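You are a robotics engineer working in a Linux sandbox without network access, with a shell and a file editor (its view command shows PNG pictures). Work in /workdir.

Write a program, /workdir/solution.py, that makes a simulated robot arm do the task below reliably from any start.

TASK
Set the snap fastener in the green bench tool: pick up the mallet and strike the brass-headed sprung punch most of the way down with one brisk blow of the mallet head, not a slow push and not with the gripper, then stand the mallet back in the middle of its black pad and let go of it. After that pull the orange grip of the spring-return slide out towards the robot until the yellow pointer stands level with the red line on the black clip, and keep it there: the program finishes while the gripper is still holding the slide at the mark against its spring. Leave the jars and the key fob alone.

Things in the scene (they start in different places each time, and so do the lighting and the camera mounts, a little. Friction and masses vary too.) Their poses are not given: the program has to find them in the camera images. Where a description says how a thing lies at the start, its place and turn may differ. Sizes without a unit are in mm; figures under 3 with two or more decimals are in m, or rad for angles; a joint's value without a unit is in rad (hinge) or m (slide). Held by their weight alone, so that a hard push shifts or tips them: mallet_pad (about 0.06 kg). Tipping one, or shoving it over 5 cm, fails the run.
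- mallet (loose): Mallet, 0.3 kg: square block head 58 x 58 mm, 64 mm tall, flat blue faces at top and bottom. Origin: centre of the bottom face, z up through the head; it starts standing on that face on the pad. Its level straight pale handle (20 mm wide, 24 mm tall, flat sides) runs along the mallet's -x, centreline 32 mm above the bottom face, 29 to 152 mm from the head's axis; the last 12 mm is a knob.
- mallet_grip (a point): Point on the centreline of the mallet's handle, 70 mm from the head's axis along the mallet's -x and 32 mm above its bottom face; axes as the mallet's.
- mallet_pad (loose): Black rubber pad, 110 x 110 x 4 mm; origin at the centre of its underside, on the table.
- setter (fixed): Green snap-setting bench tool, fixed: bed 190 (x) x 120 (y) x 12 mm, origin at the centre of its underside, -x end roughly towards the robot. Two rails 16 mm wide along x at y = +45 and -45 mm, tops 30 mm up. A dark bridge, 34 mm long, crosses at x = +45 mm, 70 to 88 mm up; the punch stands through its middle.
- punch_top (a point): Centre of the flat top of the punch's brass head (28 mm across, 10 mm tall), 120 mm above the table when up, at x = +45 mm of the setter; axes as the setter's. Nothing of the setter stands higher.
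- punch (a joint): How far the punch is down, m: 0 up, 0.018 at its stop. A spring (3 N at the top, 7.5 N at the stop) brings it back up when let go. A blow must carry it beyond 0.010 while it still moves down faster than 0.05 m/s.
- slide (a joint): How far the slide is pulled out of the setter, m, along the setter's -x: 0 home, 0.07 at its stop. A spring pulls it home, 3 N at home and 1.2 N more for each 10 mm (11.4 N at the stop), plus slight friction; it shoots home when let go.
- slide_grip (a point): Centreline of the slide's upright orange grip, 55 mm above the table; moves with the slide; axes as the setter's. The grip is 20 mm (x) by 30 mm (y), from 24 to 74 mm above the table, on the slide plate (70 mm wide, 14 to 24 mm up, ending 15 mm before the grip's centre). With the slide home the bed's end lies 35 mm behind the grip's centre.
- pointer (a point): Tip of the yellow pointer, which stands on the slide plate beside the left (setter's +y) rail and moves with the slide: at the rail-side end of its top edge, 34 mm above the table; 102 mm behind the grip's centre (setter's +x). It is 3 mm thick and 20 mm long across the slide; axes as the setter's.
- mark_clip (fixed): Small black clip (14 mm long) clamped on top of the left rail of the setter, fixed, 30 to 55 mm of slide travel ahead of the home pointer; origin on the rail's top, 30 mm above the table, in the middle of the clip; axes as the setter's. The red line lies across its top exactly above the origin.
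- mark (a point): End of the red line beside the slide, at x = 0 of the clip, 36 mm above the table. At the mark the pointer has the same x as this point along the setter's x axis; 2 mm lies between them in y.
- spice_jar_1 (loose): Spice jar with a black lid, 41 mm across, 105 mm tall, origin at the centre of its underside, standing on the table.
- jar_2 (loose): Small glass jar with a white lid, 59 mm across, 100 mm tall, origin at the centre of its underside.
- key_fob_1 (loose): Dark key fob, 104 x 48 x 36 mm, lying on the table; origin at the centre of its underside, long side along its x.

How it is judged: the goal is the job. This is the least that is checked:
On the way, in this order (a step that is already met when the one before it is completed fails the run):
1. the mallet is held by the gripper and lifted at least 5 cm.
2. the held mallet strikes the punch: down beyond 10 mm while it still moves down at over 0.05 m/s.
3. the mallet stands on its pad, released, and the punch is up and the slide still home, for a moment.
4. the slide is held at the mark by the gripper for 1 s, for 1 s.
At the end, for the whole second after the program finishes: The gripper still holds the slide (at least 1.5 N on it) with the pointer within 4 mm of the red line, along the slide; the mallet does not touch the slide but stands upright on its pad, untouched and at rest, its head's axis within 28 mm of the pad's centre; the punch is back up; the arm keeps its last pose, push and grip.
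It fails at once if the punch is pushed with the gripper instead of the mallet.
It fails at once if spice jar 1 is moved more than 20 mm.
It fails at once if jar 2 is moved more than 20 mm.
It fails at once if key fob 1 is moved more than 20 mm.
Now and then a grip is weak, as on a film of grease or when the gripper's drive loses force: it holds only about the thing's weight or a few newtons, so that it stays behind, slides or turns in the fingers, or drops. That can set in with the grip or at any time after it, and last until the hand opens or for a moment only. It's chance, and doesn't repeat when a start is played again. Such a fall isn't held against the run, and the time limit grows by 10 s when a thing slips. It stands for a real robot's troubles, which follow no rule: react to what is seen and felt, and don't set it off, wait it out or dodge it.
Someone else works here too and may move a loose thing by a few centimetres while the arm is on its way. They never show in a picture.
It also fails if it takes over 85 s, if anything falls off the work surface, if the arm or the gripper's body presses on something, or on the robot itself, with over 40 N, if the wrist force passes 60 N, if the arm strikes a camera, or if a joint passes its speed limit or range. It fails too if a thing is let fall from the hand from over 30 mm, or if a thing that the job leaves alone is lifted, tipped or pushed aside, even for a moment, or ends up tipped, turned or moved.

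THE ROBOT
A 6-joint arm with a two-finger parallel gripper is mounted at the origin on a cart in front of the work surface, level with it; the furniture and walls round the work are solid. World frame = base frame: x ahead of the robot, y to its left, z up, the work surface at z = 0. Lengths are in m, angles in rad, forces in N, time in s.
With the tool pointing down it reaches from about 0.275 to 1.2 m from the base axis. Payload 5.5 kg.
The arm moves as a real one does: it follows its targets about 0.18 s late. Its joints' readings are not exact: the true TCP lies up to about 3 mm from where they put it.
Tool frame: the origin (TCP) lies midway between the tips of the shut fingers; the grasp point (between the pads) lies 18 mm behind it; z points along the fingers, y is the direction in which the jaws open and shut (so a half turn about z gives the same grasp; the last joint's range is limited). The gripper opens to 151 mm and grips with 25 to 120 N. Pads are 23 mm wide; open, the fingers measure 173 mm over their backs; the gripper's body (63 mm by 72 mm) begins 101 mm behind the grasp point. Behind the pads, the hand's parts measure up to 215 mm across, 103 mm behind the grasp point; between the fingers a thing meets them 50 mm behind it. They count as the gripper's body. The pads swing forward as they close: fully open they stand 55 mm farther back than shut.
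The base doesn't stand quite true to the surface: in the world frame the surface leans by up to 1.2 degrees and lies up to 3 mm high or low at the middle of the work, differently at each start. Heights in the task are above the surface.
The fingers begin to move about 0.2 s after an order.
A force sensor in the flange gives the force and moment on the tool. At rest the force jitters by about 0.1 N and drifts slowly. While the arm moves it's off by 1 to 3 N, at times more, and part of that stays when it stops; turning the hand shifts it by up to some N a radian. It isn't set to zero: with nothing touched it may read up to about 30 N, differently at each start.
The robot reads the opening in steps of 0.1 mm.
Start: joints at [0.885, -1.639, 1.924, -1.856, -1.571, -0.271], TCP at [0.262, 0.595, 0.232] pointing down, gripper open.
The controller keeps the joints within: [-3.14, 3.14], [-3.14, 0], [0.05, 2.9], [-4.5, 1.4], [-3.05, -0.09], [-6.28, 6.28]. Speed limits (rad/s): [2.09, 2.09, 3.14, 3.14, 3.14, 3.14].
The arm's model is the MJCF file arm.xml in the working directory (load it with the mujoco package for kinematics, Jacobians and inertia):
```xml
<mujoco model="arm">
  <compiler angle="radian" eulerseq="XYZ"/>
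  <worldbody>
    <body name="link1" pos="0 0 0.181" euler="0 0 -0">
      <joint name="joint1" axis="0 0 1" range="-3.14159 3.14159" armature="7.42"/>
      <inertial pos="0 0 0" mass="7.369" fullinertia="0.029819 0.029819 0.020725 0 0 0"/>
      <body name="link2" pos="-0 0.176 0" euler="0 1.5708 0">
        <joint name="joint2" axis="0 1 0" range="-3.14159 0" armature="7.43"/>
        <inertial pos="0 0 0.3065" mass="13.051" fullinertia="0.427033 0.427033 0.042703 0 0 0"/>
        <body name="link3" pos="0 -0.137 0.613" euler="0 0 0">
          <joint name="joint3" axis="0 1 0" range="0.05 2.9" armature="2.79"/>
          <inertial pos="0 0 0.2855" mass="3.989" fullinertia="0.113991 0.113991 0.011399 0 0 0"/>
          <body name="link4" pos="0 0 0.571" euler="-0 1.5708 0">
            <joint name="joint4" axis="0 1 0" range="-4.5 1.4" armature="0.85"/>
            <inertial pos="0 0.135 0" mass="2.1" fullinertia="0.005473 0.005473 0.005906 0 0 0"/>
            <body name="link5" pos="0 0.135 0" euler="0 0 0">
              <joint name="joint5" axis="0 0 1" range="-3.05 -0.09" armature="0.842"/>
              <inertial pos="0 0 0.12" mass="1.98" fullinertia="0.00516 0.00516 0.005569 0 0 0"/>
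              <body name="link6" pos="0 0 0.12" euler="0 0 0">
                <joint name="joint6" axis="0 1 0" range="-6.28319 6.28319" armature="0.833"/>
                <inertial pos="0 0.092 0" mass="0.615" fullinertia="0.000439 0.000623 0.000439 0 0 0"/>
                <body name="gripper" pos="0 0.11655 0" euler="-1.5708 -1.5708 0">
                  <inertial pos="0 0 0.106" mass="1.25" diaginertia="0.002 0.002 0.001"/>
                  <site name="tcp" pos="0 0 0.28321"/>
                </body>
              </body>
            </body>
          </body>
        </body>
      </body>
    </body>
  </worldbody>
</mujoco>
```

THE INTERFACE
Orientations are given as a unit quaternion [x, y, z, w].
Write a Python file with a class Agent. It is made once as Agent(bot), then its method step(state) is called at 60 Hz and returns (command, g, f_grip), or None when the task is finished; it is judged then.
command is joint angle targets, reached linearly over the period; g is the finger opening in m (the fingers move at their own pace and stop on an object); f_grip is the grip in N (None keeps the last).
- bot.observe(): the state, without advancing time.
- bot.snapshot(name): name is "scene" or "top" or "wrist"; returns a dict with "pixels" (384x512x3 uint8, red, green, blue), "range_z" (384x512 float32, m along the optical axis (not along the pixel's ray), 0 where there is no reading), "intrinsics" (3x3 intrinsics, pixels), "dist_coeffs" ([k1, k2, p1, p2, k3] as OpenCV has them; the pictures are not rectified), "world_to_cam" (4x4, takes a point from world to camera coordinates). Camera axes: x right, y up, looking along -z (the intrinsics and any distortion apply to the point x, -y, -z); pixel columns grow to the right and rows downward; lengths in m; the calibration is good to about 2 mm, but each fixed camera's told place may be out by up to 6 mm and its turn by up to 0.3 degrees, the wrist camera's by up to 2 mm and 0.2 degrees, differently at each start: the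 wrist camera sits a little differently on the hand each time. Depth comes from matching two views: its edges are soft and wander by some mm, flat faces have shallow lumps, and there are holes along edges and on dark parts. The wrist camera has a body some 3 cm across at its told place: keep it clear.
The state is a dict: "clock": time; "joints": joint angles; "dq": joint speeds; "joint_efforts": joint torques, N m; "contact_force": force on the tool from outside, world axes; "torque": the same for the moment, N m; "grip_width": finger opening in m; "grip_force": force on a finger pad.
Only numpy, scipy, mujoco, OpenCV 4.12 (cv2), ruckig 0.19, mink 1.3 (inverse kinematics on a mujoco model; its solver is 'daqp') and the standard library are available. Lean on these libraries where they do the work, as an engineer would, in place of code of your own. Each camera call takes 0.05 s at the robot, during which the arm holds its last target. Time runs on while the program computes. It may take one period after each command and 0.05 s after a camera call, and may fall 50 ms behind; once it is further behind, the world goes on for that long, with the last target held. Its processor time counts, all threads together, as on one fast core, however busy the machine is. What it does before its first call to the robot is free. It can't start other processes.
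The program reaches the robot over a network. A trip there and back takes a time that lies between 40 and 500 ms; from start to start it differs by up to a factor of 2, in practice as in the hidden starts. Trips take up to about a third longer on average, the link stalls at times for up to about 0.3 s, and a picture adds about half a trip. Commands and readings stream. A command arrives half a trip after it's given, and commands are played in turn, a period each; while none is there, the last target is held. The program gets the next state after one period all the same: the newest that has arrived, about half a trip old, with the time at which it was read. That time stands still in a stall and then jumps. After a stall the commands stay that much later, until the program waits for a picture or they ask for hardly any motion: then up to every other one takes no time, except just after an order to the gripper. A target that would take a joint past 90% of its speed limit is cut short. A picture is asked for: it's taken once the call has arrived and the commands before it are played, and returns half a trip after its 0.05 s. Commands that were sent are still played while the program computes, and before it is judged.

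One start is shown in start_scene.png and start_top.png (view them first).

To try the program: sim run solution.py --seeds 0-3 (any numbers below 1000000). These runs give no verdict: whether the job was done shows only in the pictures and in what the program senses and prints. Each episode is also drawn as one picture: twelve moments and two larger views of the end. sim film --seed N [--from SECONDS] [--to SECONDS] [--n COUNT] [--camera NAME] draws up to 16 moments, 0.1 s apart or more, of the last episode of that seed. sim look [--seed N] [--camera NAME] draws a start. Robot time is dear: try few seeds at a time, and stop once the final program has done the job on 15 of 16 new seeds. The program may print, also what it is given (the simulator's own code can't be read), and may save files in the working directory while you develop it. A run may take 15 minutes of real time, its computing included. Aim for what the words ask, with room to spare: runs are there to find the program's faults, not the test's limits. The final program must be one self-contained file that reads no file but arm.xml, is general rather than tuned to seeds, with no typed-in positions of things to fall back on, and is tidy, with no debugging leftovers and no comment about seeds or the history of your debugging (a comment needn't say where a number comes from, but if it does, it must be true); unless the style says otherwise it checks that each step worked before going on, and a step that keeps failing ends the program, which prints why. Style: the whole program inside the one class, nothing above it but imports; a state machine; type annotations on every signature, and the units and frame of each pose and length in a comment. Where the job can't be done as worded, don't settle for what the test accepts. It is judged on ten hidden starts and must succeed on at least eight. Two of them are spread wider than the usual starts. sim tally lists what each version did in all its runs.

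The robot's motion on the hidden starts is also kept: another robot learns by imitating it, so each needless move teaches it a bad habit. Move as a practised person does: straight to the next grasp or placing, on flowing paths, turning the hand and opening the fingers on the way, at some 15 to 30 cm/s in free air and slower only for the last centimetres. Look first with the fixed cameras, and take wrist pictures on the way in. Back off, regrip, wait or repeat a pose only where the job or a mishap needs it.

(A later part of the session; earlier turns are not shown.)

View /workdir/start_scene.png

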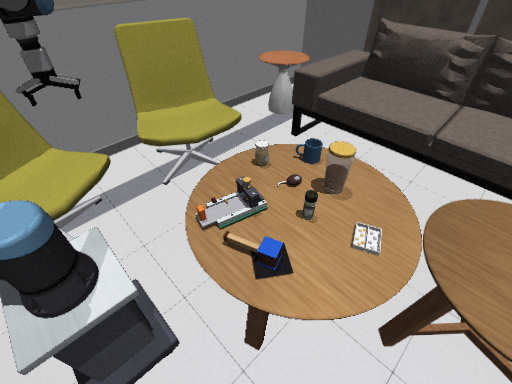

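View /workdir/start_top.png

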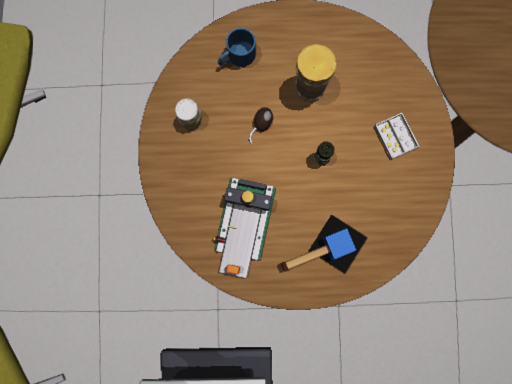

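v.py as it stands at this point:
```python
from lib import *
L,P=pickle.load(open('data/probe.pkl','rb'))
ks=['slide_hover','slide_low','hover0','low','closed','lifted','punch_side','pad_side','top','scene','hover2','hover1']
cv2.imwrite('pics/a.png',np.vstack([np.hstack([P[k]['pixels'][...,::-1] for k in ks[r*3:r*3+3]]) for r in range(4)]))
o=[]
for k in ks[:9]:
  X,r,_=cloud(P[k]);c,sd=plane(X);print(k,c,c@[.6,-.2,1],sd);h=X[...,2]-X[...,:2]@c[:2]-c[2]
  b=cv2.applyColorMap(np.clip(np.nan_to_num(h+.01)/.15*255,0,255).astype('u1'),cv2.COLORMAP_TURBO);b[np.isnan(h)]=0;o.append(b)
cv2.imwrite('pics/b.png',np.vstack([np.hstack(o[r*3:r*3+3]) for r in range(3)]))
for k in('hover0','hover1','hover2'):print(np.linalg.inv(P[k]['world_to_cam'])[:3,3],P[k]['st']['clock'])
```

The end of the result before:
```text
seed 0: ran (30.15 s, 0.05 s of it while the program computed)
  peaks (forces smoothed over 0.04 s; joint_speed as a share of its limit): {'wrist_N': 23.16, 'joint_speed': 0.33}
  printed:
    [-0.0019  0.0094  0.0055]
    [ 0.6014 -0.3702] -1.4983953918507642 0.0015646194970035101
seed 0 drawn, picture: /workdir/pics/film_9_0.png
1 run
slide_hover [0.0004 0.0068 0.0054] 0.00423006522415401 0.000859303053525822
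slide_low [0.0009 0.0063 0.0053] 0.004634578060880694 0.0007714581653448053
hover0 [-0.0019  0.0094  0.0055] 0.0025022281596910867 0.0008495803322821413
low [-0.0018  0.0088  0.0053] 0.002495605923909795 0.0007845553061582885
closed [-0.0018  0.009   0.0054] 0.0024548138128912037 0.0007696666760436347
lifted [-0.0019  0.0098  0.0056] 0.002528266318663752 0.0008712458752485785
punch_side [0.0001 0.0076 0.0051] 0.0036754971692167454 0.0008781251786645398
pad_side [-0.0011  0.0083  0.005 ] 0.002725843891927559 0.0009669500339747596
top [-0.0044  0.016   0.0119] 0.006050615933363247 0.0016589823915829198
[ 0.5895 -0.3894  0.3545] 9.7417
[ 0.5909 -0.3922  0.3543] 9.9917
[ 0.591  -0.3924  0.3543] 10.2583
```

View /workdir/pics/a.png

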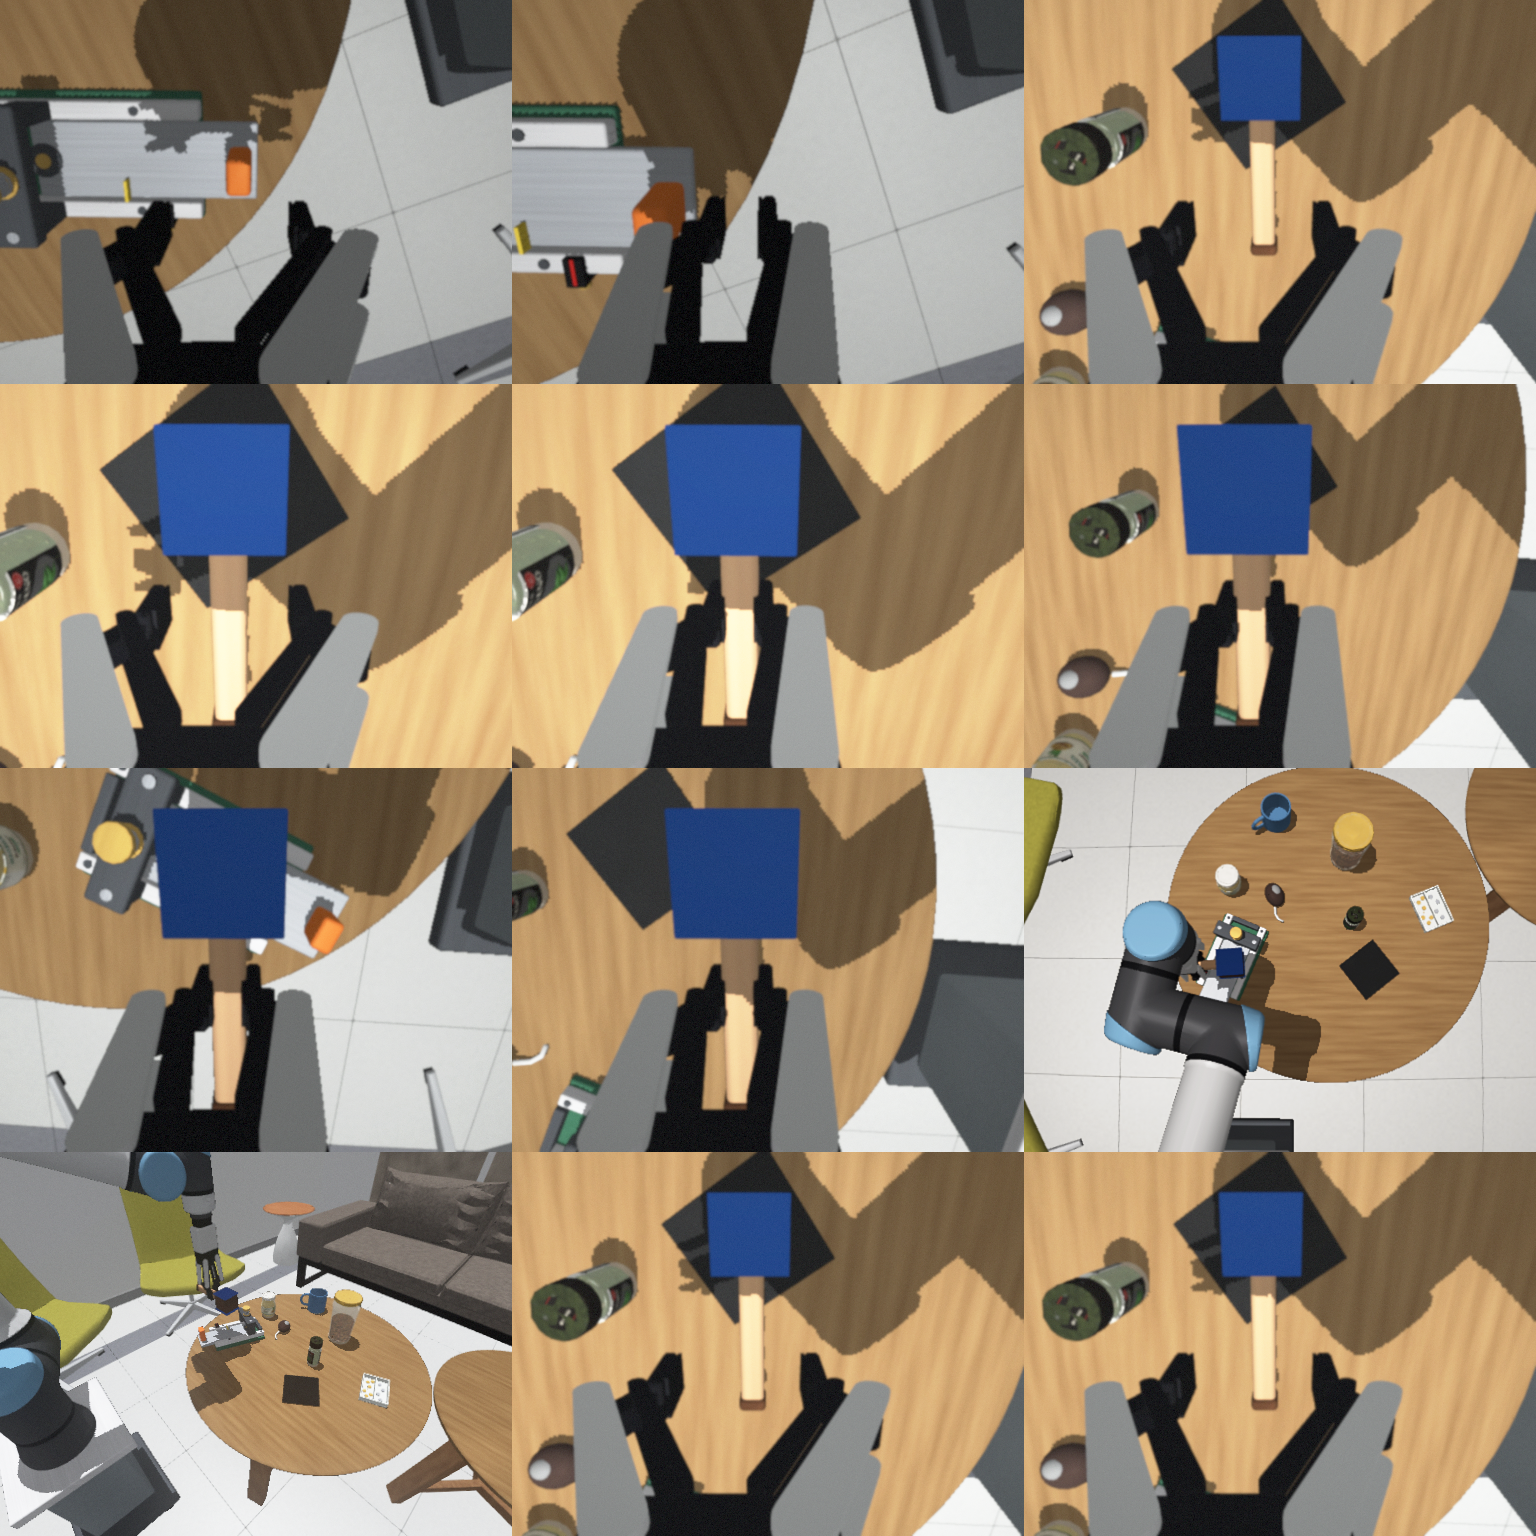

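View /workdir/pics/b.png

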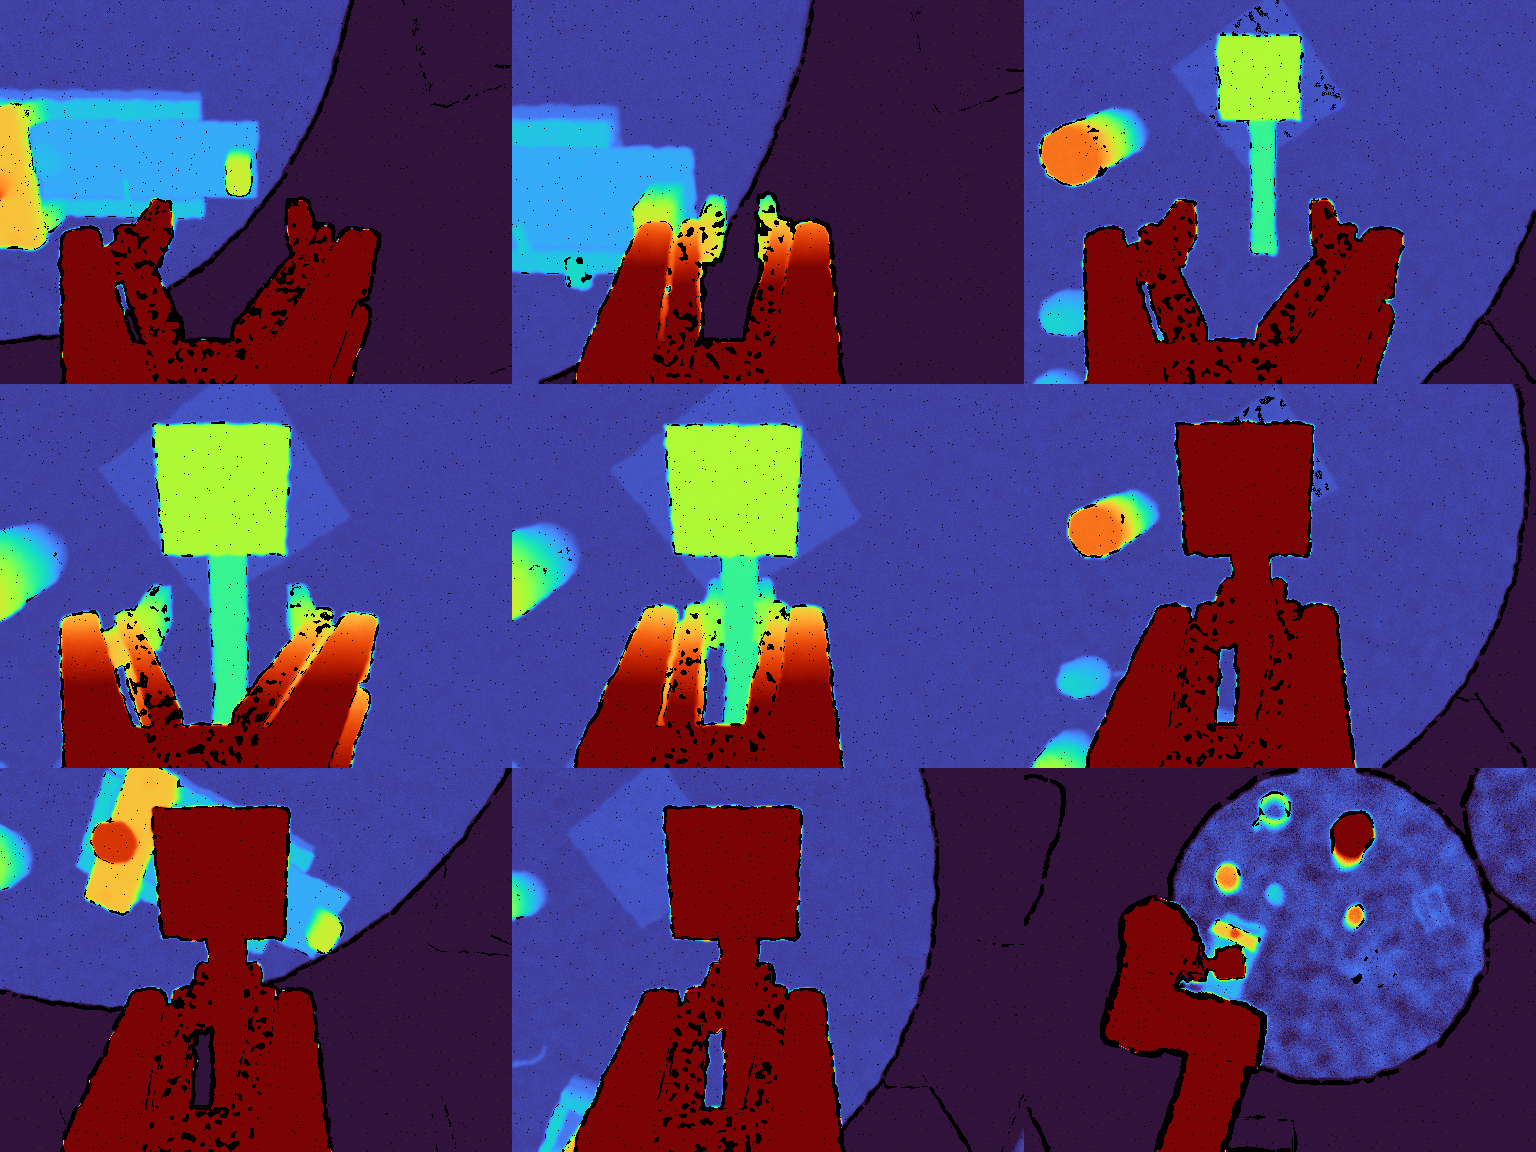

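```bash
cd /workdir; python -c "import matplotlib;print(matplotlib.__version__)"; cat >> lib.py <<'E'
import mujoco
_m=mujoco.MjModel.from_xml_path('arm.xml');_d=mujoco.MjData(_m)
def fk(q):
    _d.qpos[:]=q;mujoco.mj_kinematics(_m,_d);return _d.site_xpos[0].copy()
E
cat > v.py <<'E'
from lib import *
L,P=pickle.load(open('data/probe.pkl','rb'))
F0=L[0][0]['contact_force'];T0=L[0][0]['torque']
for i,(st,q,p,g,tag) in enumerate(L):
  if tag=='step' and i%2==0 or (tag and tag!='step' and i%6==0) or i%40==0 or np.linalg.norm(st['contact_force']-F0)>12 and i%5==0:print(i,tag,'%.3f'%st['clock'],p[:3],fk(st['joints']),(st['contact_force']-F0).round(1),(st['torque']-T0).round(2),'%.4f %.1f'%(st['grip_width'],st['grip_force']))
for k in ('hover2','closed','punch_side','slide_hover'):
    X,r,o=cloud(P[k]);c,sd=plane(X);h=X[...,2]-X[...,:2]@c[:2]-c[2]
    hsv=cv2.cvtColor(P[k]['pixels'],cv2.COLOR_RGB2HSV);H,S,V=hsv.transpose(2,0,1)
    for nm,m in dict(blue=(H>104)&(H<125)&(S>120)&(V>50)&(h>.04),orange=(H>3)&(H<16)&(S>150)&(h>.068)&(h<.09),brass=(H>14)&(H<35)&(S>100)&(h>.1)&(h<.135),pad=(V<80)&(S<80)&(h<.008)&(h>-.01)).items():
      n,l,st,_=cv2.connectedComponentsWithStats(cv2.erode(m.astype('u1'),np.ones((7,7))))
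      for j in range(1,n):
        if st[j,4]>50: print(k,nm,st[j,4],X[l==j].mean(0),np.median(h[l==j]).round(4),np.median(hsv[l==j],0))
E
python v.py
```

```text
0  0.000 [0.262  0.5949 0.232 ] [0.262  0.5949 0.232 ] [0. 0. 0.] [0. 0. 0.] 0.1508 0.0
40  0.600 [0.2758 0.5644 0.227 ] [0.2646 0.5892 0.2311] [-0.4  0.3 -0.4] [0.06 0.02 0.  ] 0.1050 0.0
80  1.267 [0.3365 0.4303 0.205 ] [0.301  0.5097 0.2182] [ 1.5  0.  -0.1] [0.01 0.02 0.  ] 0.0700 0.0
120  1.933 [0.4249 0.235  0.1731] [0.3808 0.3352 0.1896] [ 5.  -4.8  0.5] [-0.19  0.04  0.03] 0.0700 0.0
160  2.600 [0.4942 0.0819 0.148 ] [0.4645 0.1496 0.159 ] [  1.  -10.7  -0.6] [-0.32  0.17  0.06] 0.0700 0.0
185  3.017 [0.513  0.0402 0.1411] [0.4989 0.0722 0.1464] [ -1.2 -12.1   0.4] [-0.3   0.22  0.07] 0.0700 0.0
200  3.267 [0.516  0.0336 0.1401] [0.5102 0.0468 0.1422] [ -1.3 -10.5   0.4] [-0.28  0.24  0.07] 0.0700 0.0
240  3.933 [0.5162 0.0332 0.14  ] [0.5162 0.0332 0.14  ] [ -2.3 -10.2  -1. ] [-0.2   0.29  0.07] 0.0700 0.0
280  4.858 [0.4963 0.0411 0.1004] [0.5115 0.0351 0.1303] [ -1.7 -11.   -0.2] [-0.23  0.25  0.07] 0.0207 0.0
320  5.525 [0.4689 0.0521 0.0458] [0.4781 0.0484 0.064 ] [ -2.1 -10.9   0. ] [-0.2   0.3   0.07] 0.0200 0.0
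360  6.183 [0.4685 0.0522 0.045 ] [0.4686 0.0522 0.0451] [ -1.8 -10.2  -0.4] [-0.19  0.27  0.08] 0.0200 0.0
400  7.108 [0.4685 0.0522 0.1386] [0.4685 0.0522 0.0752] [-2.5 -9.7 -0.5] [-0.19  0.3   0.08] 0.0200 0.0
440  7.775 [0.4738 0.038  0.1588] [0.4688 0.0519 0.1589] [-1.8 -9.5 -0.5] [-0.14  0.28  0.09] 0.0200 0.0
480  8.442 [ 0.5356 -0.1284  0.1445] [ 0.4985 -0.0264  0.1534] [-2.6 -9.9 -0.2] [-0.08  0.32  0.08] 0.0700 0.0
520  9.108 [ 0.5946 -0.2874  0.1309] [ 0.5724 -0.2255  0.1366] [ -0.6 -11.3  -0.4] [-0.36  0.21  0.07] 0.0700 0.0
525  9.192 [ 0.5969 -0.2935  0.1304] [ 0.5795 -0.245   0.1349] [  0.5 -12.4  -0.3] [-0.4   0.18  0.07] 0.0700 0.0
540 step 9.433 [ 0.5986 -0.2982  0.13  ] [ 0.5933 -0.2834  0.1313] [  0.1 -10.6   0.1] [-0.38  0.21  0.07] 0.0700 0.0
542 step 10.292 [ 0.5986 -0.2982  0.1292] [ 0.5986 -0.2982  0.13  ] [  0.3 -10.8   0.1] [-0.26  0.22  0.06] 0.0700 0.0
544 step 10.325 [ 0.5986 -0.2982  0.1268] [ 0.5986 -0.2982  0.13  ] [  0.1 -10.3   0.4] [-0.26  0.23  0.07] 0.0700 0.0
546 step 10.358 [ 0.5986 -0.2982  0.1224] [ 0.5986 -0.2982  0.13  ] [  0.4 -10.7   0.3] [-0.26  0.23  0.07] 0.0700 0.0
548 step 10.392 [ 0.5986 -0.2982  0.1162] [ 0.5986 -0.2982  0.13  ] [  0.3 -10.4  -0.2] [-0.25  0.23  0.06] 0.0700 0.0
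550 step 10.425 [ 0.5986 -0.2982  0.1089] [ 0.5986 -0.2982  0.13  ] [  0.5 -10.6   0.3] [-0.25  0.23  0.07] 0.0700 0.0
552 step 10.458 [ 0.5986 -0.2982  0.1011] [ 0.5986 -0.2982  0.13  ] [  0.3 -10.6   0.4] [-0.25  0.23  0.07] 0.0700 0.0
554 step 10.492 [ 0.5986 -0.2982  0.0938] [ 0.5986 -0.2982  0.1299] [  0.1 -10.7   0.3] [-0.25  0.23  0.07] 0.0700 0.0
556 step 10.517 [ 0.5986 -0.2982  0.0876] [ 0.5987 -0.2982  0.1298] [  0.2 -10.4   0.7] [-0.24  0.24  0.07] 0.0700 0.0
558 step 10.558 [ 0.5986 -0.2982  0.0832] [ 0.5988 -0.2983  0.129 ] [  0.2 -10.2   1.5] [-0.25  0.22  0.06] 0.0700 0.0
560 step 10.592 [ 0.5986 -0.2982  0.0808] [ 0.5988 -0.2984  0.1275] [  0.6 -10.    1.9] [-0.23  0.23  0.07] 0.0700 0.0
562 step 10.625 [ 0.5986 -0.2982  0.08  ] [ 0.599  -0.2984  0.1252] [  0.7 -10.5   2.3] [-0.24  0.23  0.07] 0.0700 0.0
564 step 10.658 [ 0.5986 -0.2982  0.08  ] [ 0.5991 -0.2985  0.1218] [  1.4 -11.1   2.1] [-0.25  0.21  0.07] 0.0700 0.0
566 step 10.692 [ 0.5986 -0.2982  0.08  ] [ 0.5991 -0.2985  0.1173] [  1.1 -10.    2. ] [-0.21  0.23  0.08] 0.0700 0.0
568 step 10.725 [ 0.5986 -0.2982  0.08  ] [ 0.5991 -0.2986  0.112 ] [  0.7 -10.5   1.1] [-0.24  0.21  0.07] 0.0700 0.0
570 step 10.758 [ 0.5986 -0.2982  0.08  ] [ 0.599  -0.2985  0.1063] [ -0.6 -10.9   0.8] [-0.25  0.24  0.06] 0.0700 0.0
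572 step 10.783 [ 0.5986 -0.2982  0.08  ] [ 0.5989 -0.2984  0.1021] [ -0.3 -10.8  -0.4] [-0.24  0.21  0.07] 0.0700 0.0
574 step 10.825 [ 0.5986 -0.2982  0.08  ] [ 0.5987 -0.2983  0.0957] [  0.1 -11.1  -1.4] [-0.24  0.23  0.07] 0.0700 0.0
576 step 10.858 [ 0.5986 -0.2982  0.08  ] [ 0.5986 -0.2982  0.0916] [  0.  -10.3  -1.6] [-0.23  0.23  0.08] 0.0700 0.0
578 step 10.892 [ 0.5986 -0.2982  0.08  ] [ 0.5985 -0.2981  0.0882] [  0.6 -10.4  -1.3] [-0.23  0.24  0.07] 0.0700 0.0
580 step 10.925 [ 0.5986 -0.2982  0.08  ] [ 0.5984 -0.298   0.0858] [  0.2 -10.5  -2. ] [-0.23  0.25  0.07] 0.0700 0.0
582 step 10.950 [ 0.5986 -0.2982  0.08  ] [ 0.5984 -0.298   0.0844] [  0.8 -10.2  -1.5] [-0.23  0.23  0.07] 0.0700 0.0
584 step 10.992 [ 0.5986 -0.2982  0.08  ] [ 0.5984 -0.298   0.0828] [ 0.5 -9.9 -1.3] [-0.23  0.22  0.07] 0.0700 0.0
586 step 11.025 [ 0.5986 -0.2982  0.08  ] [ 0.5984 -0.298   0.082 ] [  0.5 -10.3  -0.6] [-0.25  0.22  0.07] 0.0700 0.0
588 step 11.050 [ 0.5986 -0.2982  0.08  ] [ 0.5985 -0.2981  0.0815] [  0.8 -10.1  -0.7] [-0.24  0.22  0.06] 0.0700 0.0
590 step 11.092 [ 0.5986 -0.2982  0.08  ] [ 0.5985 -0.2981  0.0809] [  0.3 -10.3  -0.6] [-0.24  0.23  0.07] 0.0700 0.0
592 step 11.125 [ 0.5986 -0.2982  0.08  ] [ 0.5985 -0.2981  0.0807] [  0.1 -10.5  -0.7] [-0.25  0.24  0.07] 0.0700 0.0
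594 step 11.158 [ 0.5986 -0.2982  0.08  ] [ 0.5986 -0.2981  0.0805] [ -0.2 -10.2  -0.6] [-0.25  0.24  0.07] 0.0700 0.0
596 step 11.192 [ 0.5986 -0.2982  0.08  ] [ 0.5986 -0.2981  0.0803] [ -0.1 -10.2  -0.6] [-0.25  0.24  0.07] 0.0700 0.0
598 step 11.225 [ 0.5986 -0.2982  0.08  ] [ 0.5986 -0.2981  0.0802] [  0.2 -10.4  -0.5] [-0.25  0.25  0.06] 0.0700 0.0
600 step 11.258 [ 0.5986 -0.2982  0.08  ] [ 0.5986 -0.2982  0.0802] [ -0.2 -10.6  -0.5] [-0.25  0.25  0.07] 0.0700 0.0
602 step 11.283 [ 0.5986 -0.2982  0.08  ] [ 0.5986 -0.2982  0.0801] [ -0.  -10.5  -0.8] [-0.25  0.25  0.07] 0.0700 0.0
604 step 11.325 [ 0.5986 -0.2982  0.08  ] [ 0.5986 -0.2982  0.0801] [ -0.3 -10.3  -0.7] [-0.25  0.24  0.06] 0.0700 0.0
606 step 11.358 [ 0.5986 -0.2982  0.08  ] [ 0.5986 -0.2982  0.0801] [ -0.3 -10.2  -0.7] [-0.25  0.25  0.07] 0.0700 0.0
608 step 11.392 [ 0.5986 -0.2982  0.08  ] [ 0.5986 -0.2982  0.08  ] [ -0.2 -10.4  -0.4] [-0.24  0.25  0.06] 0.0700 0.0
610 step 11.425 [ 0.5986 -0.2982  0.08  ] [ 0.5986 -0.2982  0.08  ] [  0.  -10.4  -0.6] [-0.24  0.25  0.06] 0.0700 0.0
612 step 11.458 [ 0.5986 -0.2982  0.0801] [ 0.5986 -0.2982  0.08  ] [  0.2 -10.4  -0.5] [-0.24  0.25  0.06] 0.0700 0.0
614 step 11.492 [ 0.5986 -0.2982  0.0818] [ 0.5986 -0.2982  0.08  ] [ -0.3 -10.3  -0.5] [-0.24  0.26  0.07] 0.0700 0.0
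616 step 11.525 [ 0.5986 -0.2982  0.0867] [ 0.5986 -0.2982  0.08  ] [ -0.1 -10.4  -0.6] [-0.24  0.25  0.06] 0.0700 0.0
618 step 11.558 [ 0.5986 -0.2982  0.0949] [ 0.5986 -0.2982  0.08  ] [ -0.2 -10.5  -0.4] [-0.25  0.26  0.07] 0.0700 0.0
620 step 11.592 [ 0.5986 -0.2982  0.105 ] [ 0.5986 -0.2982  0.08  ] [ -0.1 -10.3  -0.3] [-0.25  0.25  0.07] 0.0700 0.0
622 step 11.625 [ 0.5986 -0.2982  0.1151] [ 0.5986 -0.2982  0.08  ] [ -0.3 -10.3  -0.4] [-0.25  0.25  0.07] 0.0700 0.0
624 step 11.650 [ 0.5986 -0.2982  0.1233] [ 0.5986 -0.2982  0.08  ] [ -0.2 -10.1  -0.5] [-0.24  0.24  0.07] 0.0700 0.0
626 step 11.692 [ 0.5986 -0.2982  0.1282] [ 0.5986 -0.2981  0.0801] [ -0.2 -10.5  -1. ] [-0.25  0.23  0.06] 0.0700 0.0
628 step 11.717 [ 0.5986 -0.2982  0.1299] [ 0.5985 -0.2981  0.0804] [  0.2 -10.5  -1.9] [-0.25  0.21  0.06] 0.0700 0.0
630 step 11.758 [ 0.5986 -0.2982  0.13  ] [ 0.5983 -0.2979  0.0822] [  0.  -10.6  -2.5] [-0.25  0.25  0.07] 0.0700 0.0
632 step 11.792 [ 0.5986 -0.2982  0.13  ] [ 0.5982 -0.2978  0.0851] [  0.4 -10.2  -3.7] [-0.22  0.25  0.07] 0.0700 0.0
634 step 11.825 [ 0.5986 -0.2982  0.13  ] [ 0.5981 -0.2978  0.0897] [ -0.3 -10.3  -2.5] [-0.21  0.25  0.07] 0.0700 0.0
636 step 11.850 [ 0.5986 -0.2982  0.13  ] [ 0.5982 -0.2978  0.094 ] [ -0.2 -10.7  -1.7] [-0.23  0.26  0.06] 0.0700 0.0
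638 step 11.883 [ 0.5986 -0.2982  0.13  ] [ 0.5984 -0.298   0.1005] [  0.2 -11.1  -0.9] [-0.25  0.23  0.07] 0.0700 0.0
640 step 11.925 [ 0.5986 -0.2982  0.13  ] [ 0.5987 -0.2983  0.1086] [  0.9 -10.8   1.5] [-0.24  0.21  0.07] 0.0700 0.0
642 step 11.958 [ 0.5986 -0.2982  0.13  ] [ 0.599  -0.2985  0.1142] [  1.4 -10.4   1. ] [-0.25  0.2   0.07] 0.0700 0.0
644 step 11.983 [ 0.5986 -0.2982  0.13  ] [ 0.5991 -0.2986  0.1177] [  0.7 -10.7   1.7] [-0.27  0.22  0.06] 0.0700 0.0
646 step 12.025 [ 0.5986 -0.2982  0.13  ] [ 0.5992 -0.2986  0.122 ] [  0.3 -11.1   0.5] [-0.26  0.24  0.06] 0.0700 0.0
648 step 12.058 [ 0.5986 -0.2982  0.13  ] [ 0.5991 -0.2986  0.1244] [ 0.5 -9.6  0.3] [-0.23  0.23  0.08] 0.0700 0.0
650 step 12.092 [ 0.5986 -0.2982  0.13  ] [ 0.599  -0.2985  0.1261] [ 0.9 -9.9  0.6] [-0.23  0.23  0.07] 0.0700 0.0
652 step 12.125 [ 0.5986 -0.2982  0.13  ] [ 0.599  -0.2984  0.1273] [  0.8 -10.3   0.2] [-0.23  0.22  0.06] 0.0700 0.0
654 step 12.158 [ 0.5986 -0.2982  0.13  ] [ 0.5989 -0.2984  0.1281] [ 0.5 -9.8 -0.2] [-0.23  0.23  0.07] 0.0700 0.0
656 step 12.192 [ 0.5986 -0.2982  0.13  ] [ 0.5988 -0.2983  0.1287] [  0.5 -10.2  -0.6] [-0.23  0.23  0.07] 0.0700 0.0
658 step 12.225 [ 0.5986 -0.2982  0.13  ] [ 0.5988 -0.2983  0.1291] [ 0.1 -9.7 -0.4] [-0.23  0.24  0.07] 0.0700 0.0
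660 step 12.258 [ 0.5986 -0.2982  0.13  ] [ 0.5987 -0.2983  0.1294] [ 0.3 -9.6 -0.4] [-0.23  0.24  0.07] 0.0700 0.0
662 step 12.292 [ 0.5986 -0.2982  0.13  ] [ 0.5987 -0.2982  0.1296] [-0.1 -9.8 -0.4] [-0.22  0.25  0.07] 0.0700 0.0
664 step 12.325 [ 0.5986 -0.2982  0.13  ] [ 0.5987 -0.2982  0.1297] [-0.  -9.5 -0.4] [-0.22  0.24  0.07] 0.0700 0.0
666 step 12.358 [ 0.5986 -0.2982  0.13  ] [ 0.5987 -0.2982  0.1298] [ 0.2 -9.8 -0.6] [-0.22  0.24  0.06] 0.0700 0.0
668 step 12.392 [ 0.5986 -0.2982  0.13  ] [ 0.5986 -0.2982  0.1298] [ 0.1 -9.7 -0.3] [-0.23  0.25  0.07] 0.0700 0.0
670 step 12.425 [ 0.5986 -0.2982  0.13  ] [ 0.5986 -0.2982  0.1299] [ 0.1 -9.6 -0.8] [-0.22  0.24  0.08] 0.0700 0.0
672 step 12.458 [ 0.5986 -0.2982  0.13  ] [ 0.5986 -0.2982  0.1299] [-0.2 -9.7 -0.5] [-0.22  0.25  0.07] 0.0700 0.0
674 step 12.492 [ 0.5986 -0.2982  0.13  ] [ 0.5986 -0.2982  0.1299] [ 0.2 -9.6 -0.1] [-0.23  0.24  0.07] 0.0700 0.0
676 step 12.525 [ 0.5986 -0.2982  0.13  ] [ 0.5986 -0.2982  0.13  ] [ 0.1 -9.8 -0.5] [-0.23  0.24  0.07] 0.0700 0.0
680  12.642 [ 0.5986 -0.2982  0.1299] [ 0.5986 -0.2982  0.13  ] [ 0.2 -9.8 -0.2] [-0.23  0.24  0.07] 0.0700 0.0
720  13.308 [ 0.5971 -0.2997  0.0552] [ 0.5984 -0.2989  0.1076] [  0.2 -10.3   0.3] [-0.24  0.25  0.07] 0.0700 0.0
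760  13.975 [ 0.5964 -0.3004  0.0196] [ 0.5963 -0.3002  0.0234] [ -0.8 -10.    0.5] [-0.23  0.25  0.07] 0.0700 0.0
780 close 14.308 [ 0.5964 -0.3004  0.0196] [ 0.5964 -0.3004  0.0197] [  0.2 -10.    0. ] [-0.24  0.24  0.07] 0.0700 0.0
786 close 14.658 [ 0.5964 -0.3004  0.0196] [ 0.5964 -0.3004  0.0196] [ -0.1 -10.   -0. ] [-0.23  0.23  0.07] 0.0700 0.0
792 close 14.758 [ 0.5964 -0.3004  0.0196] [ 0.5964 -0.3004  0.0196] [  0.2 -10.1  -0.1] [-0.24  0.24  0.07] 0.0700 0.0
798 close 14.858 [ 0.5964 -0.3004  0.0196] [ 0.5964 -0.3004  0.0196] [  0.  -10.1   0. ] [-0.24  0.23  0.07] 0.0700 0.0
800 close 14.892 [ 0.5964 -0.3004  0.0196] [ 0.5964 -0.3004  0.0196] [  0.  -10.    0.4] [-0.24  0.23  0.07] 0.0700 0.0
804 close 14.958 [ 0.5964 -0.3004  0.0196] [ 0.5964 -0.3004  0.0196] [ 0.1 -9.9 -0.2] [-0.24  0.23  0.06] 0.0610 0.0
810 close 15.058 [ 0.5964 -0.3004  0.0196] [ 0.5964 -0.3004  0.0196] [ 0.2 -9.7 -0.3] [-0.24  0.23  0.06] 0.0451 0.0
816 close 15.158 [ 0.5964 -0.3004  0.0196] [ 0.5964 -0.3004  0.0196] [  0.2 -10.1  -0.3] [-0.23  0.24  0.06] 0.0291 0.0
822 close 15.258 [ 0.5964 -0.3004  0.0196] [ 0.5964 -0.3002  0.0197] [-7.4  3.6 19.2] [ 4.08  3.28 -0.17] 0.0157 102.0
825 close 15.308 [ 0.5964 -0.3004  0.0196] [ 0.5964 -0.3003  0.0199] [-6.4 -3.1 14.6] [ 2.15  2.82 -0.14] 0.0157 100.8
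828 close 15.358 [ 0.5964 -0.3004  0.0196] [ 0.5964 -0.3003  0.0199] [-5.9 -3.6 13.7] [ 2.03  2.67 -0.13] 0.0157 100.8
830 close 15.392 [ 0.5964 -0.3004  0.0196] [ 0.5964 -0.3003  0.0199] [-6.  -3.5 13.7] [ 2.02  2.66 -0.14] 0.0157 100.8
834 close 15.450 [ 0.5964 -0.3004  0.0196] [ 0.5964 -0.3003  0.0199] [-5.7 -3.4 13.6] [ 2.    2.64 -0.14] 0.0157 100.8
835 close 15.475 [ 0.5964 -0.3004  0.0196] [ 0.5964 -0.3003  0.0199] [-5.9 -3.6 13.4] [ 2.01  2.64 -0.13] 0.0157 100.8
840 close 15.558 [ 0.5964 -0.3004  0.0196] [ 0.5964 -0.3003  0.0199] [-6.  -3.8 13.7] [ 2.    2.63 -0.13] 0.0157 100.8
845 close 15.642 [ 0.5964 -0.3004  0.0196] [ 0.5964 -0.3003  0.0199] [-5.9 -3.7 13.6] [ 2.    2.64 -0.13] 0.0157 100.8
846 close 15.658 [ 0.5964 -0.3004  0.0196] [ 0.5964 -0.3003  0.0199] [-5.8 -3.6 13.2] [ 2.01  2.64 -0.14] 0.0157 100.8
850 close 15.725 [ 0.5964 -0.3004  0.0196] [ 0.5964 -0.3003  0.0199] [-6.  -3.7 13.5] [ 2.    2.63 -0.13] 0.0157 100.8
852 close 15.758 [ 0.5964 -0.3004  0.0196] [ 0.5964 -0.3003  0.0199] [-5.6 -3.5 13.7] [ 2.01  2.64 -0.13] 0.0157 100.8
855 close 15.800 [ 0.5964 -0.3004  0.0196] [ 0.5964 -0.3003  0.0199] [-6.  -3.6 13.5] [ 2.01  2.63 -0.13] 0.0157 100.8
858 close 15.858 [ 0.5964 -0.3004  0.0196] [ 0.5964 -0.3003  0.0199] [-5.9 -3.6 13.6] [ 2.    2.63 -0.13] 0.0157 100.8
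860 close 15.883 [ 0.5964 -0.3004  0.0196] [ 0.5964 -0.3003  0.0199] [-5.7 -3.7 13.5] [ 2.01  2.64 -0.13] 0.0157 100.8
864 close 15.958 [ 0.5964 -0.3004  0.0196] [ 0.5964 -0.3003  0.0199] [-5.9 -3.6 13.6] [ 2.    2.64 -0.13] 0.0157 100.8
865 close 15.975 [ 0.5964 -0.3004  0.0196] [ 0.5964 -0.3003  0.0199] [-6.1 -3.3 13.6] [ 2.    2.64 -0.13] 0.0157 100.8
870 close 16.058 [ 0.5964 -0.3004  0.0196] [ 0.5964 -0.3003  0.0199] [-5.7 -3.6 13.5] [ 2.    2.64 -0.14] 0.0157 100.8
875 close 16.142 [ 0.5964 -0.3004  0.0196] [ 0.5964 -0.3003  0.0199] [-5.7 -3.5 13.6] [ 2.01  2.64 -0.13] 0.0157 100.8
876 close 16.158 [ 0.5964 -0.3004  0.0196] [ 0.5964 -0.3003  0.0199] [-5.8 -3.3 13.4] [ 2.01  2.64 -0.13] 0.0157 100.8
880 close 16.225 [ 0.5964 -0.3004  0.0196] [ 0.5964 -0.3003  0.0199] [-5.8 -3.5 13.4] [ 2.01  2.63 -0.14] 0.0157 100.8
882 lift 16.258 [ 0.5964 -0.3004  0.0196] [ 0.5964 -0.3003  0.0199] [-5.8 -3.4 13.5] [ 2.01  2.63 -0.13] 0.0157 100.8
885 lift 16.600 [ 0.5964 -0.3004  0.0198] [ 0.5964 -0.3003  0.0199] [-5.8 -3.6 13.8] [ 2.01  2.64 -0.13] 0.0157 100.8
888 lift 16.650 [ 0.5964 -0.3004  0.0208] [ 0.5964 -0.3003  0.0199] [-5.9 -3.5 13.6] [ 2.01  2.64 -0.14] 0.0157 100.8
890 lift 16.683 [ 0.5964 -0.3004  0.022 ] [ 0.5964 -0.3003  0.0199] [-6.  -3.4 13.3] [ 2.    2.63 -0.14] 0.0157 100.8
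894 lift 16.750 [ 0.5964 -0.3004  0.0262] [ 0.5964 -0.3003  0.0199] [-6.  -3.3 13.5] [ 2.    2.63 -0.13] 0.0157 100.8
895 lift 16.767 [ 0.5964 -0.3004  0.0276] [ 0.5964 -0.3003  0.0199] [-5.9 -3.8 13.4] [ 1.98  2.62 -0.13] 0.0157 100.8
900 lift 16.850 [ 0.5964 -0.3004  0.0374] [ 0.5964 -0.3003  0.0201] [-4.2 -6.2  9. ] [ 0.99  1.98 -0.11] 0.0156 101.1
906 lift 16.950 [ 0.5964 -0.3004  0.0543] [ 0.5962 -0.3003  0.0211] [  0.4 -10.7  -4.7] [-0.05  0.26  0.06] 0.0154 101.9
912 lift 17.050 [ 0.5964 -0.3004  0.0754] [ 0.5959 -0.3     0.0254] [  0.7 -10.2  -4.2] [-0.02  0.24  0.07] 0.0154 101.9
918 lift 17.150 [ 0.5964 -0.3004  0.0987] [ 0.5959 -0.3     0.0349] [-0.2 -9.8 -4.6] [-0.04  0.26  0.07] 0.0154 101.9
920 lift 17.183 [ 0.5964 -0.3004  0.1065] [ 0.5959 -0.3     0.0392] [-0.1 -9.6 -5.2] [-0.02  0.24  0.08] 0.0154 101.9
924 lift 17.250 [ 0.5964 -0.3004  0.1215] [ 0.596  -0.3001  0.0495] [ -0.2 -10.3  -4.7] [-0.04  0.25  0.06] 0.0154 101.9
930 lift 17.350 [ 0.5964 -0.3004  0.1415] [ 0.5962 -0.3002  0.0686] [  0.5 -10.3  -4.6] [-0.04  0.23  0.07] 0.0154 101.9
936 lift 17.450 [ 0.5964 -0.3004  0.1565] [ 0.5964 -0.3004  0.0902] [ -0.4 -10.7  -4.7] [-0.07  0.27  0.06] 0.0154 101.9
942 lift 17.550 [ 0.5964 -0.3004  0.1658] [ 0.5965 -0.3005  0.1123] [ 0.5 -9.3 -4.4] [-0.05  0.25  0.06] 0.0154 101.9
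948 lift 17.650 [ 0.5964 -0.3004  0.1695] [ 0.5966 -0.3006  0.1325] [ 0.4 -9.9 -3.7] [-0.07  0.25  0.07] 0.0154 101.9
954 lift 17.750 [ 0.5964 -0.3004  0.17  ] [ 0.5966 -0.3006  0.1487] [-0.1 -9.8 -2.6] [-0.04  0.26  0.07] 0.0154 101.9
960 lift 17.850 [ 0.5964 -0.3004  0.17  ] [ 0.5965 -0.3005  0.1599] [ 0.6 -9.3 -3.3] [-0.04  0.25  0.07] 0.0154 101.9
966 lift 17.950 [ 0.5964 -0.3004  0.17  ] [ 0.5964 -0.3004  0.1659] [ 0.5 -9.6 -2.3] [-0.05  0.24  0.07] 0.0154 101.9
972 lift 18.050 [ 0.5964 -0.3004  0.17  ] [ 0.5963 -0.3003  0.1683] [  0.9 -10.1  -2.8] [-0.05  0.22  0.07] 0.0154 101.9
978 lift 18.150 [ 0.5964 -0.3004  0.17  ] [ 0.5962 -0.3002  0.1692] [  0.9 -10.   -3.3] [-0.04  0.23  0.07] 0.0154 101.9
1000  18.775 [ 0.5962 -0.2901  0.17  ] [ 0.5962 -0.3001  0.1696] [  0.5 -10.4  -3.7] [-0.07  0.23  0.07] 0.0154 101.9
1010  18.942 [ 0.5957 -0.2652  0.17  ] [ 0.5961 -0.298   0.1696] [  1.1 -11.4  -3.6] [-0.22  0.23  0.06] 0.0154 101.9
1015  19.017 [ 0.5954 -0.2466  0.17  ] [ 0.5961 -0.2945  0.1696] [  0.5 -12.   -3.9] [-0.26  0.24  0.06] 0.0154 101.9
1030  19.275 [ 0.594  -0.1713  0.17  ] [ 0.5956 -0.2618  0.1697] [ -0.2 -11.6  -3.9] [-0.31  0.23  0.07] 0.0154 101.9
1035  19.358 [ 0.5934 -0.1422  0.17  ] [ 0.5954 -0.2439  0.1696] [ -0.4 -12.6  -5.3] [-0.33  0.26  0.06] 0.0154 101.9
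1040  19.442 [ 0.5929 -0.1127  0.17  ] [ 0.5952 -0.2224  0.1697] [  0.2 -11.   -4.1] [-0.27  0.23  0.07] 0.0154 101.9
1045  19.525 [ 0.5923 -0.0839  0.17  ] [ 0.5949 -0.1977  0.1697] [  0.3 -11.7  -3.6] [-0.2   0.24  0.07] 0.0154 101.9
1080  20.108 [0.5901 0.0366 0.17  ] [ 0.5914 -0.0136  0.1697] [  1.  -10.4  -3.4] [0.17 0.26 0.06] 0.0154 101.9
1120  20.775 [0.59   0.0396 0.17  ] [0.5898 0.0395 0.1697] [  0.6 -10.1  -3.6] [-0.04  0.22  0.07] 0.0154 101.9
1160  22.208 [ 0.5689 -0.0463  0.1649] [0.5858 0.0233 0.1687] [ 0.8 -8.4 -4.1] [0.23 0.19 0.08] 0.0154 101.9
1200  22.875 [ 0.5167 -0.2582  0.1525] [ 0.5424 -0.1581  0.1581] [ 1.1 -8.8 -3.8] [-0.08  0.24  0.08] 0.0154 101.9
1240  23.542 [ 0.5064 -0.3004  0.15  ] [ 0.5073 -0.2958  0.1499] [  0.6 -10.5  -3.4] [-0.21  0.27  0.07] 0.0154 101.9
1280  24.700 [ 0.5275 -0.3004  0.1265] [ 0.5067 -0.3002  0.1492] [ -0.7 -10.1  -3.5] [-0.05  0.35  0.06] 0.0154 101.9
1320 place 25.367 [ 0.5964 -0.3004  0.05  ] [ 0.5782 -0.3004  0.0698] [  1.  -10.5  -3.5] [-0.05  0.07  0.08] 0.0154 101.9
1326 place 25.467 [ 0.5964 -0.3004  0.0498] [ 0.5874 -0.3002  0.0591] [  1.4 -10.   -4.5] [-0.04  0.05  0.07] 0.0154 101.9
1332 place 25.567 [ 0.5964 -0.3004  0.0487] [ 0.5925 -0.3001  0.0534] [  1.2 -10.7  -4.8] [-0.04  0.11  0.07] 0.0154 101.9
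1338 place 25.667 [ 0.5964 -0.3004  0.0464] [ 0.5948 -0.3001  0.0509] [  0.6 -10.2  -3.4] [-0.04  0.18  0.07] 0.0154 101.9
1344 place 25.767 [ 0.5964 -0.3004  0.043 ] [ 0.5957 -0.3001  0.0497] [  0.4 -10.1  -2.4] [-0.04  0.22  0.07] 0.0154 101.9
1350 place 25.858 [ 0.5964 -0.3004  0.0387] [ 0.596  -0.3002  0.0486] [-0.  -9.8 -2.8] [-0.04  0.25  0.06] 0.0154 101.9
1356 place 25.967 [ 0.5964 -0.3004  0.034 ] [ 0.5961 -0.3002  0.0465] [  0.2 -10.4  -2.3] [-0.05  0.23  0.07] 0.0154 101.9
1360 place 26.033 [ 0.5964 -0.3004  0.0309] [ 0.5962 -0.3002  0.0446] [  0.5 -10.1  -2.2] [-0.04  0.24  0.07] 0.0154 101.9
1362 place 26.058 [ 0.5964 -0.3004  0.0294] [ 0.5962 -0.3002  0.0438] [  0.1 -10.3  -2.3] [-0.04  0.24  0.08] 0.0154 101.9
1368 place 26.167 [ 0.5964 -0.3004  0.0253] [ 0.5962 -0.3002  0.0397] [  0.3 -10.3  -3.5] [-0.05  0.25  0.06] 0.0154 101.9
1374 place 26.267 [ 0.5964 -0.3004  0.0223] [ 0.5962 -0.3002  0.0353] [  0.1 -10.2  -3.8] [-0.04  0.25  0.06] 0.0154 101.9
1380 place 26.367 [ 0.5964 -0.3004  0.0204] [ 0.5961 -0.3002  0.0308] [  0.2 -10.9  -3.4] [-0.06  0.25  0.07] 0.0154 101.9
1386 place 26.467 [ 0.5964 -0.3004  0.0197] [ 0.5961 -0.3001  0.0267] [  0.8 -10.5  -3.4] [-0.06  0.24  0.07] 0.0154 101.9
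1392 place 26.558 [ 0.5964 -0.3004  0.0196] [ 0.5961 -0.3001  0.0237] [ 0.4 -9.7 -3.7] [-0.04  0.24  0.06] 0.0154 101.9
1398 place 26.667 [ 0.5964 -0.3004  0.0196] [ 0.5961 -0.3001  0.0212] [  0.3 -10.   -3.8] [-0.05  0.26  0.07] 0.0154 101.9
1400 place 26.700 [ 0.5964 -0.3004  0.0196] [ 0.5961 -0.3001  0.0207] [-0.2 -9.3 -2.8] [0.15 0.33 0.07] 0.0154 102.0
1404 place 26.758 [ 0.5964 -0.3004  0.0196] [ 0.5961 -0.3     0.0202] [-4.5 -3.1 10.6] [ 2.47  2.11 -0.04] 0.0155 104.1
1405 place 26.783 [ 0.5964 -0.3004  0.0196] [ 0.5962 -0.3     0.0202] [-5.1 -2.4 12.9] [ 2.74  2.41 -0.06] 0.0155 104.4
1410 place 26.867 [ 0.5964 -0.3004  0.0196] [ 0.5963 -0.3     0.02  ] [-6.9 -0.7 16. ] [ 3.25  2.97 -0.12] 0.0155 104.9
1415 place 26.917 [ 0.5964 -0.3004  0.0196] [ 0.5963 -0.3     0.02  ] [-7.1 -0.2 17. ] [ 3.4   3.12 -0.13] 0.0155 105.1
1416 place 26.917 [ 0.5964 -0.3004  0.0196] [ 0.5963 -0.3     0.02  ] [-7.1 -0.2 17. ] [ 3.4   3.12 -0.13] 0.0155 105.1
1420 place 26.917 [ 0.5964 -0.3004  0.0196] [ 0.5963 -0.3     0.02  ] [-7.1 -0.2 17. ] [ 3.4   3.12 -0.13] 0.0155 105.1
1422 open 26.917 [ 0.5964 -0.3004  0.0196] [ 0.5963 -0.3     0.02  ] [-7.1 -0.2 17. ] [ 3.4   3.12 -0.13] 0.0155 105.1
1425 open 26.917 [ 0.5964 -0.3004  0.0196] [ 0.5963 -0.3     0.02  ] [-7.1 -0.2 17. ] [ 3.4   3.12 -0.13] 0.0155 105.1
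1428 open 27.167 [ 0.5964 -0.3004  0.0196] [ 0.5964 -0.3     0.02  ] [-7.7  0.5 18.1] [ 3.62  3.37 -0.14] 0.0155 105.3
1430 open 27.200 [ 0.5964 -0.3004  0.0196] [ 0.5964 -0.3     0.02  ] [-7.8  0.4 18.3] [ 3.62  3.37 -0.14] 0.0155 105.3
1434 open 27.258 [ 0.5964 -0.3004  0.0196] [ 0.5964 -0.3     0.02  ] [-7.6  0.7 18.2] [ 3.63  3.38 -0.14] 0.0155 105.3
1435 open 27.283 [ 0.5964 -0.3004  0.0196] [ 0.5964 -0.3     0.02  ] [-7.9  0.7 18.3] [ 3.62  3.38 -0.14] 0.0155 105.3
1440 open 27.367 [ 0.5964 -0.3004  0.0196] [ 0.5964 -0.3     0.02  ] [-7.5  0.6 18.2] [ 3.63  3.39 -0.15] 0.0155 105.3
1445 open 27.450 [ 0.5964 -0.3004  0.0196] [ 0.5964 -0.3     0.02  ] [-7.8  0.5 18.3] [ 3.63  3.38 -0.15] 0.0155 105.3
1446 open 27.467 [ 0.5964 -0.3004  0.0196] [ 0.5964 -0.3     0.02  ] [-7.7  0.6 18.4] [ 3.64  3.39 -0.15] 0.0155 105.3
1452 open 27.558 [ 0.5964 -0.3004  0.0196] [ 0.5964 -0.3003  0.0198] [  0.4 -10.6  -0.3] [-0.25  0.21  0.07] 0.0232 0.0
1458 open 27.667 [ 0.5964 -0.3004  0.0196] [ 0.5964 -0.3004  0.0196] [ -0.1 -10.3  -0.1] [-0.24  0.25  0.06] 0.0404 0.0
1464 open 27.767 [ 0.5964 -0.3004  0.0196] [ 0.5964 -0.3004  0.0196] [  0.3 -10.1   0. ] [-0.24  0.24  0.06] 0.0564 0.0
1470 open 27.867 [ 0.5964 -0.3004  0.0196] [ 0.5964 -0.3004  0.0196] [  0.  -10.5  -0. ] [-0.24  0.23  0.07] 0.0698 0.0
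1476 open 27.967 [ 0.5964 -0.3004  0.0196] [ 0.5964 -0.3004  0.0196] [ -0.1 -10.5  -0.5] [-0.25  0.24  0.06] 0.0700 0.0
1480 open 28.033 [ 0.5964 -0.3004  0.0196] [ 0.5964 -0.3004  0.0196] [  0.1 -10.2   0.2] [-0.25  0.24  0.07] 0.0700 0.0
1482 open 28.058 [ 0.5964 -0.3004  0.0196] [ 0.5964 -0.3004  0.0196] [  0.4 -10.3  -0.1] [-0.24  0.24  0.07] 0.0700 0.0
1488 open 28.167 [ 0.5964 -0.3004  0.0196] [ 0.5964 -0.3004  0.0196] [  0.3 -10.2   0. ] [-0.25  0.24  0.06] 0.0700 0.0
1494 open 28.267 [ 0.5964 -0.3004  0.0196] [ 0.5964 -0.3004  0.0196] [  0.2 -10.1  -0.5] [-0.24  0.24  0.07] 0.0700 0.0
1500 open 28.367 [ 0.5964 -0.3004  0.0196] [ 0.5964 -0.3004  0.0196] [ -0.1 -10.4  -0.2] [-0.25  0.24  0.07] 0.0700 0.0
1506 open 28.417 [ 0.5964 -0.3004  0.0196] [ 0.5964 -0.3004  0.0196] [ -0.2 -10.1   0.1] [-0.24  0.24  0.06] 0.0700 0.0
hover2 blue 4475 [ 0.6023 -0.3702  0.069 ] 0.0681 [110. 188. 139.]
hover2 pad 111 [ 0.6123 -0.4122  0.0045] 0.004 [102.  16.  34.]
hover2 pad 194 [ 0.5895 -0.4142  0.0042] 0.0037 [90. 15. 34.]
hover2 pad 679 [ 0.656  -0.37    0.0047] 0.0039 [90.  9. 60.]
hover2 pad 224 [ 0.5561 -0.3725  0.0051] 0.0041 [90.  15.5 35. ]
hover2 pad 116 [ 0.6487 -0.3452  0.0052] 0.0042 [90.  9. 56.]
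hover2 pad 160 [ 0.5518 -0.3455  0.0052] 0.004 [105.  17.  35.]
hover2 pad 341 [ 0.6212 -0.3116  0.0056] 0.0042 [90.  8. 61.]
hover2 pad 84 [ 0.5796 -0.3194  0.0054] 0.004 [90.  9. 49.]
closed blue 12109 [ 0.6014 -0.3705  0.0691] 0.0682 [110. 186. 160.]
closed pad 1948 [ 0.6015 -0.4102  0.0043] 0.0037 [90. 13. 41.]
closed pad 51 [ 0.5642 -0.391   0.0047] 0.0041 [90. 13. 41.]
closed pad 1722 [ 0.6576 -0.3642  0.0047] 0.0039 [90.  7. 70.]
closed pad 2114 [ 0.5515 -0.3564  0.005 ] 0.0039 [90. 12. 42.]
closed pad 309 [ 0.6226 -0.31    0.0053] 0.0039 [75. 12. 43.]
closed pad 149 [ 0.5805 -0.3151  0.0053] 0.0038 [90. 12. 41.]
punch_side blue 11886 [ 0.5951 -0.0313  0.2179] 0.213 [110. 192. 109.]
punch_side orange 305 [0.5148 0.0317 0.0796] 0.0743 [ 15. 176. 251.]
punch_side brass 614 [ 0.6749 -0.0344  0.1251] 0.1201 [ 22. 135. 234.]
slide_hover orange 337 [0.5122 0.0309 0.0798] 0.074 [ 12. 186. 234.]
Traceback (most recent call last):
  File "<string>", line 1, in <module>
    import matplotlib;print(matplotlib.__version__)
    ^^^^^^^^^^^^^^^^^
ModuleNotFoundError: No module named 'matplotlib'
```

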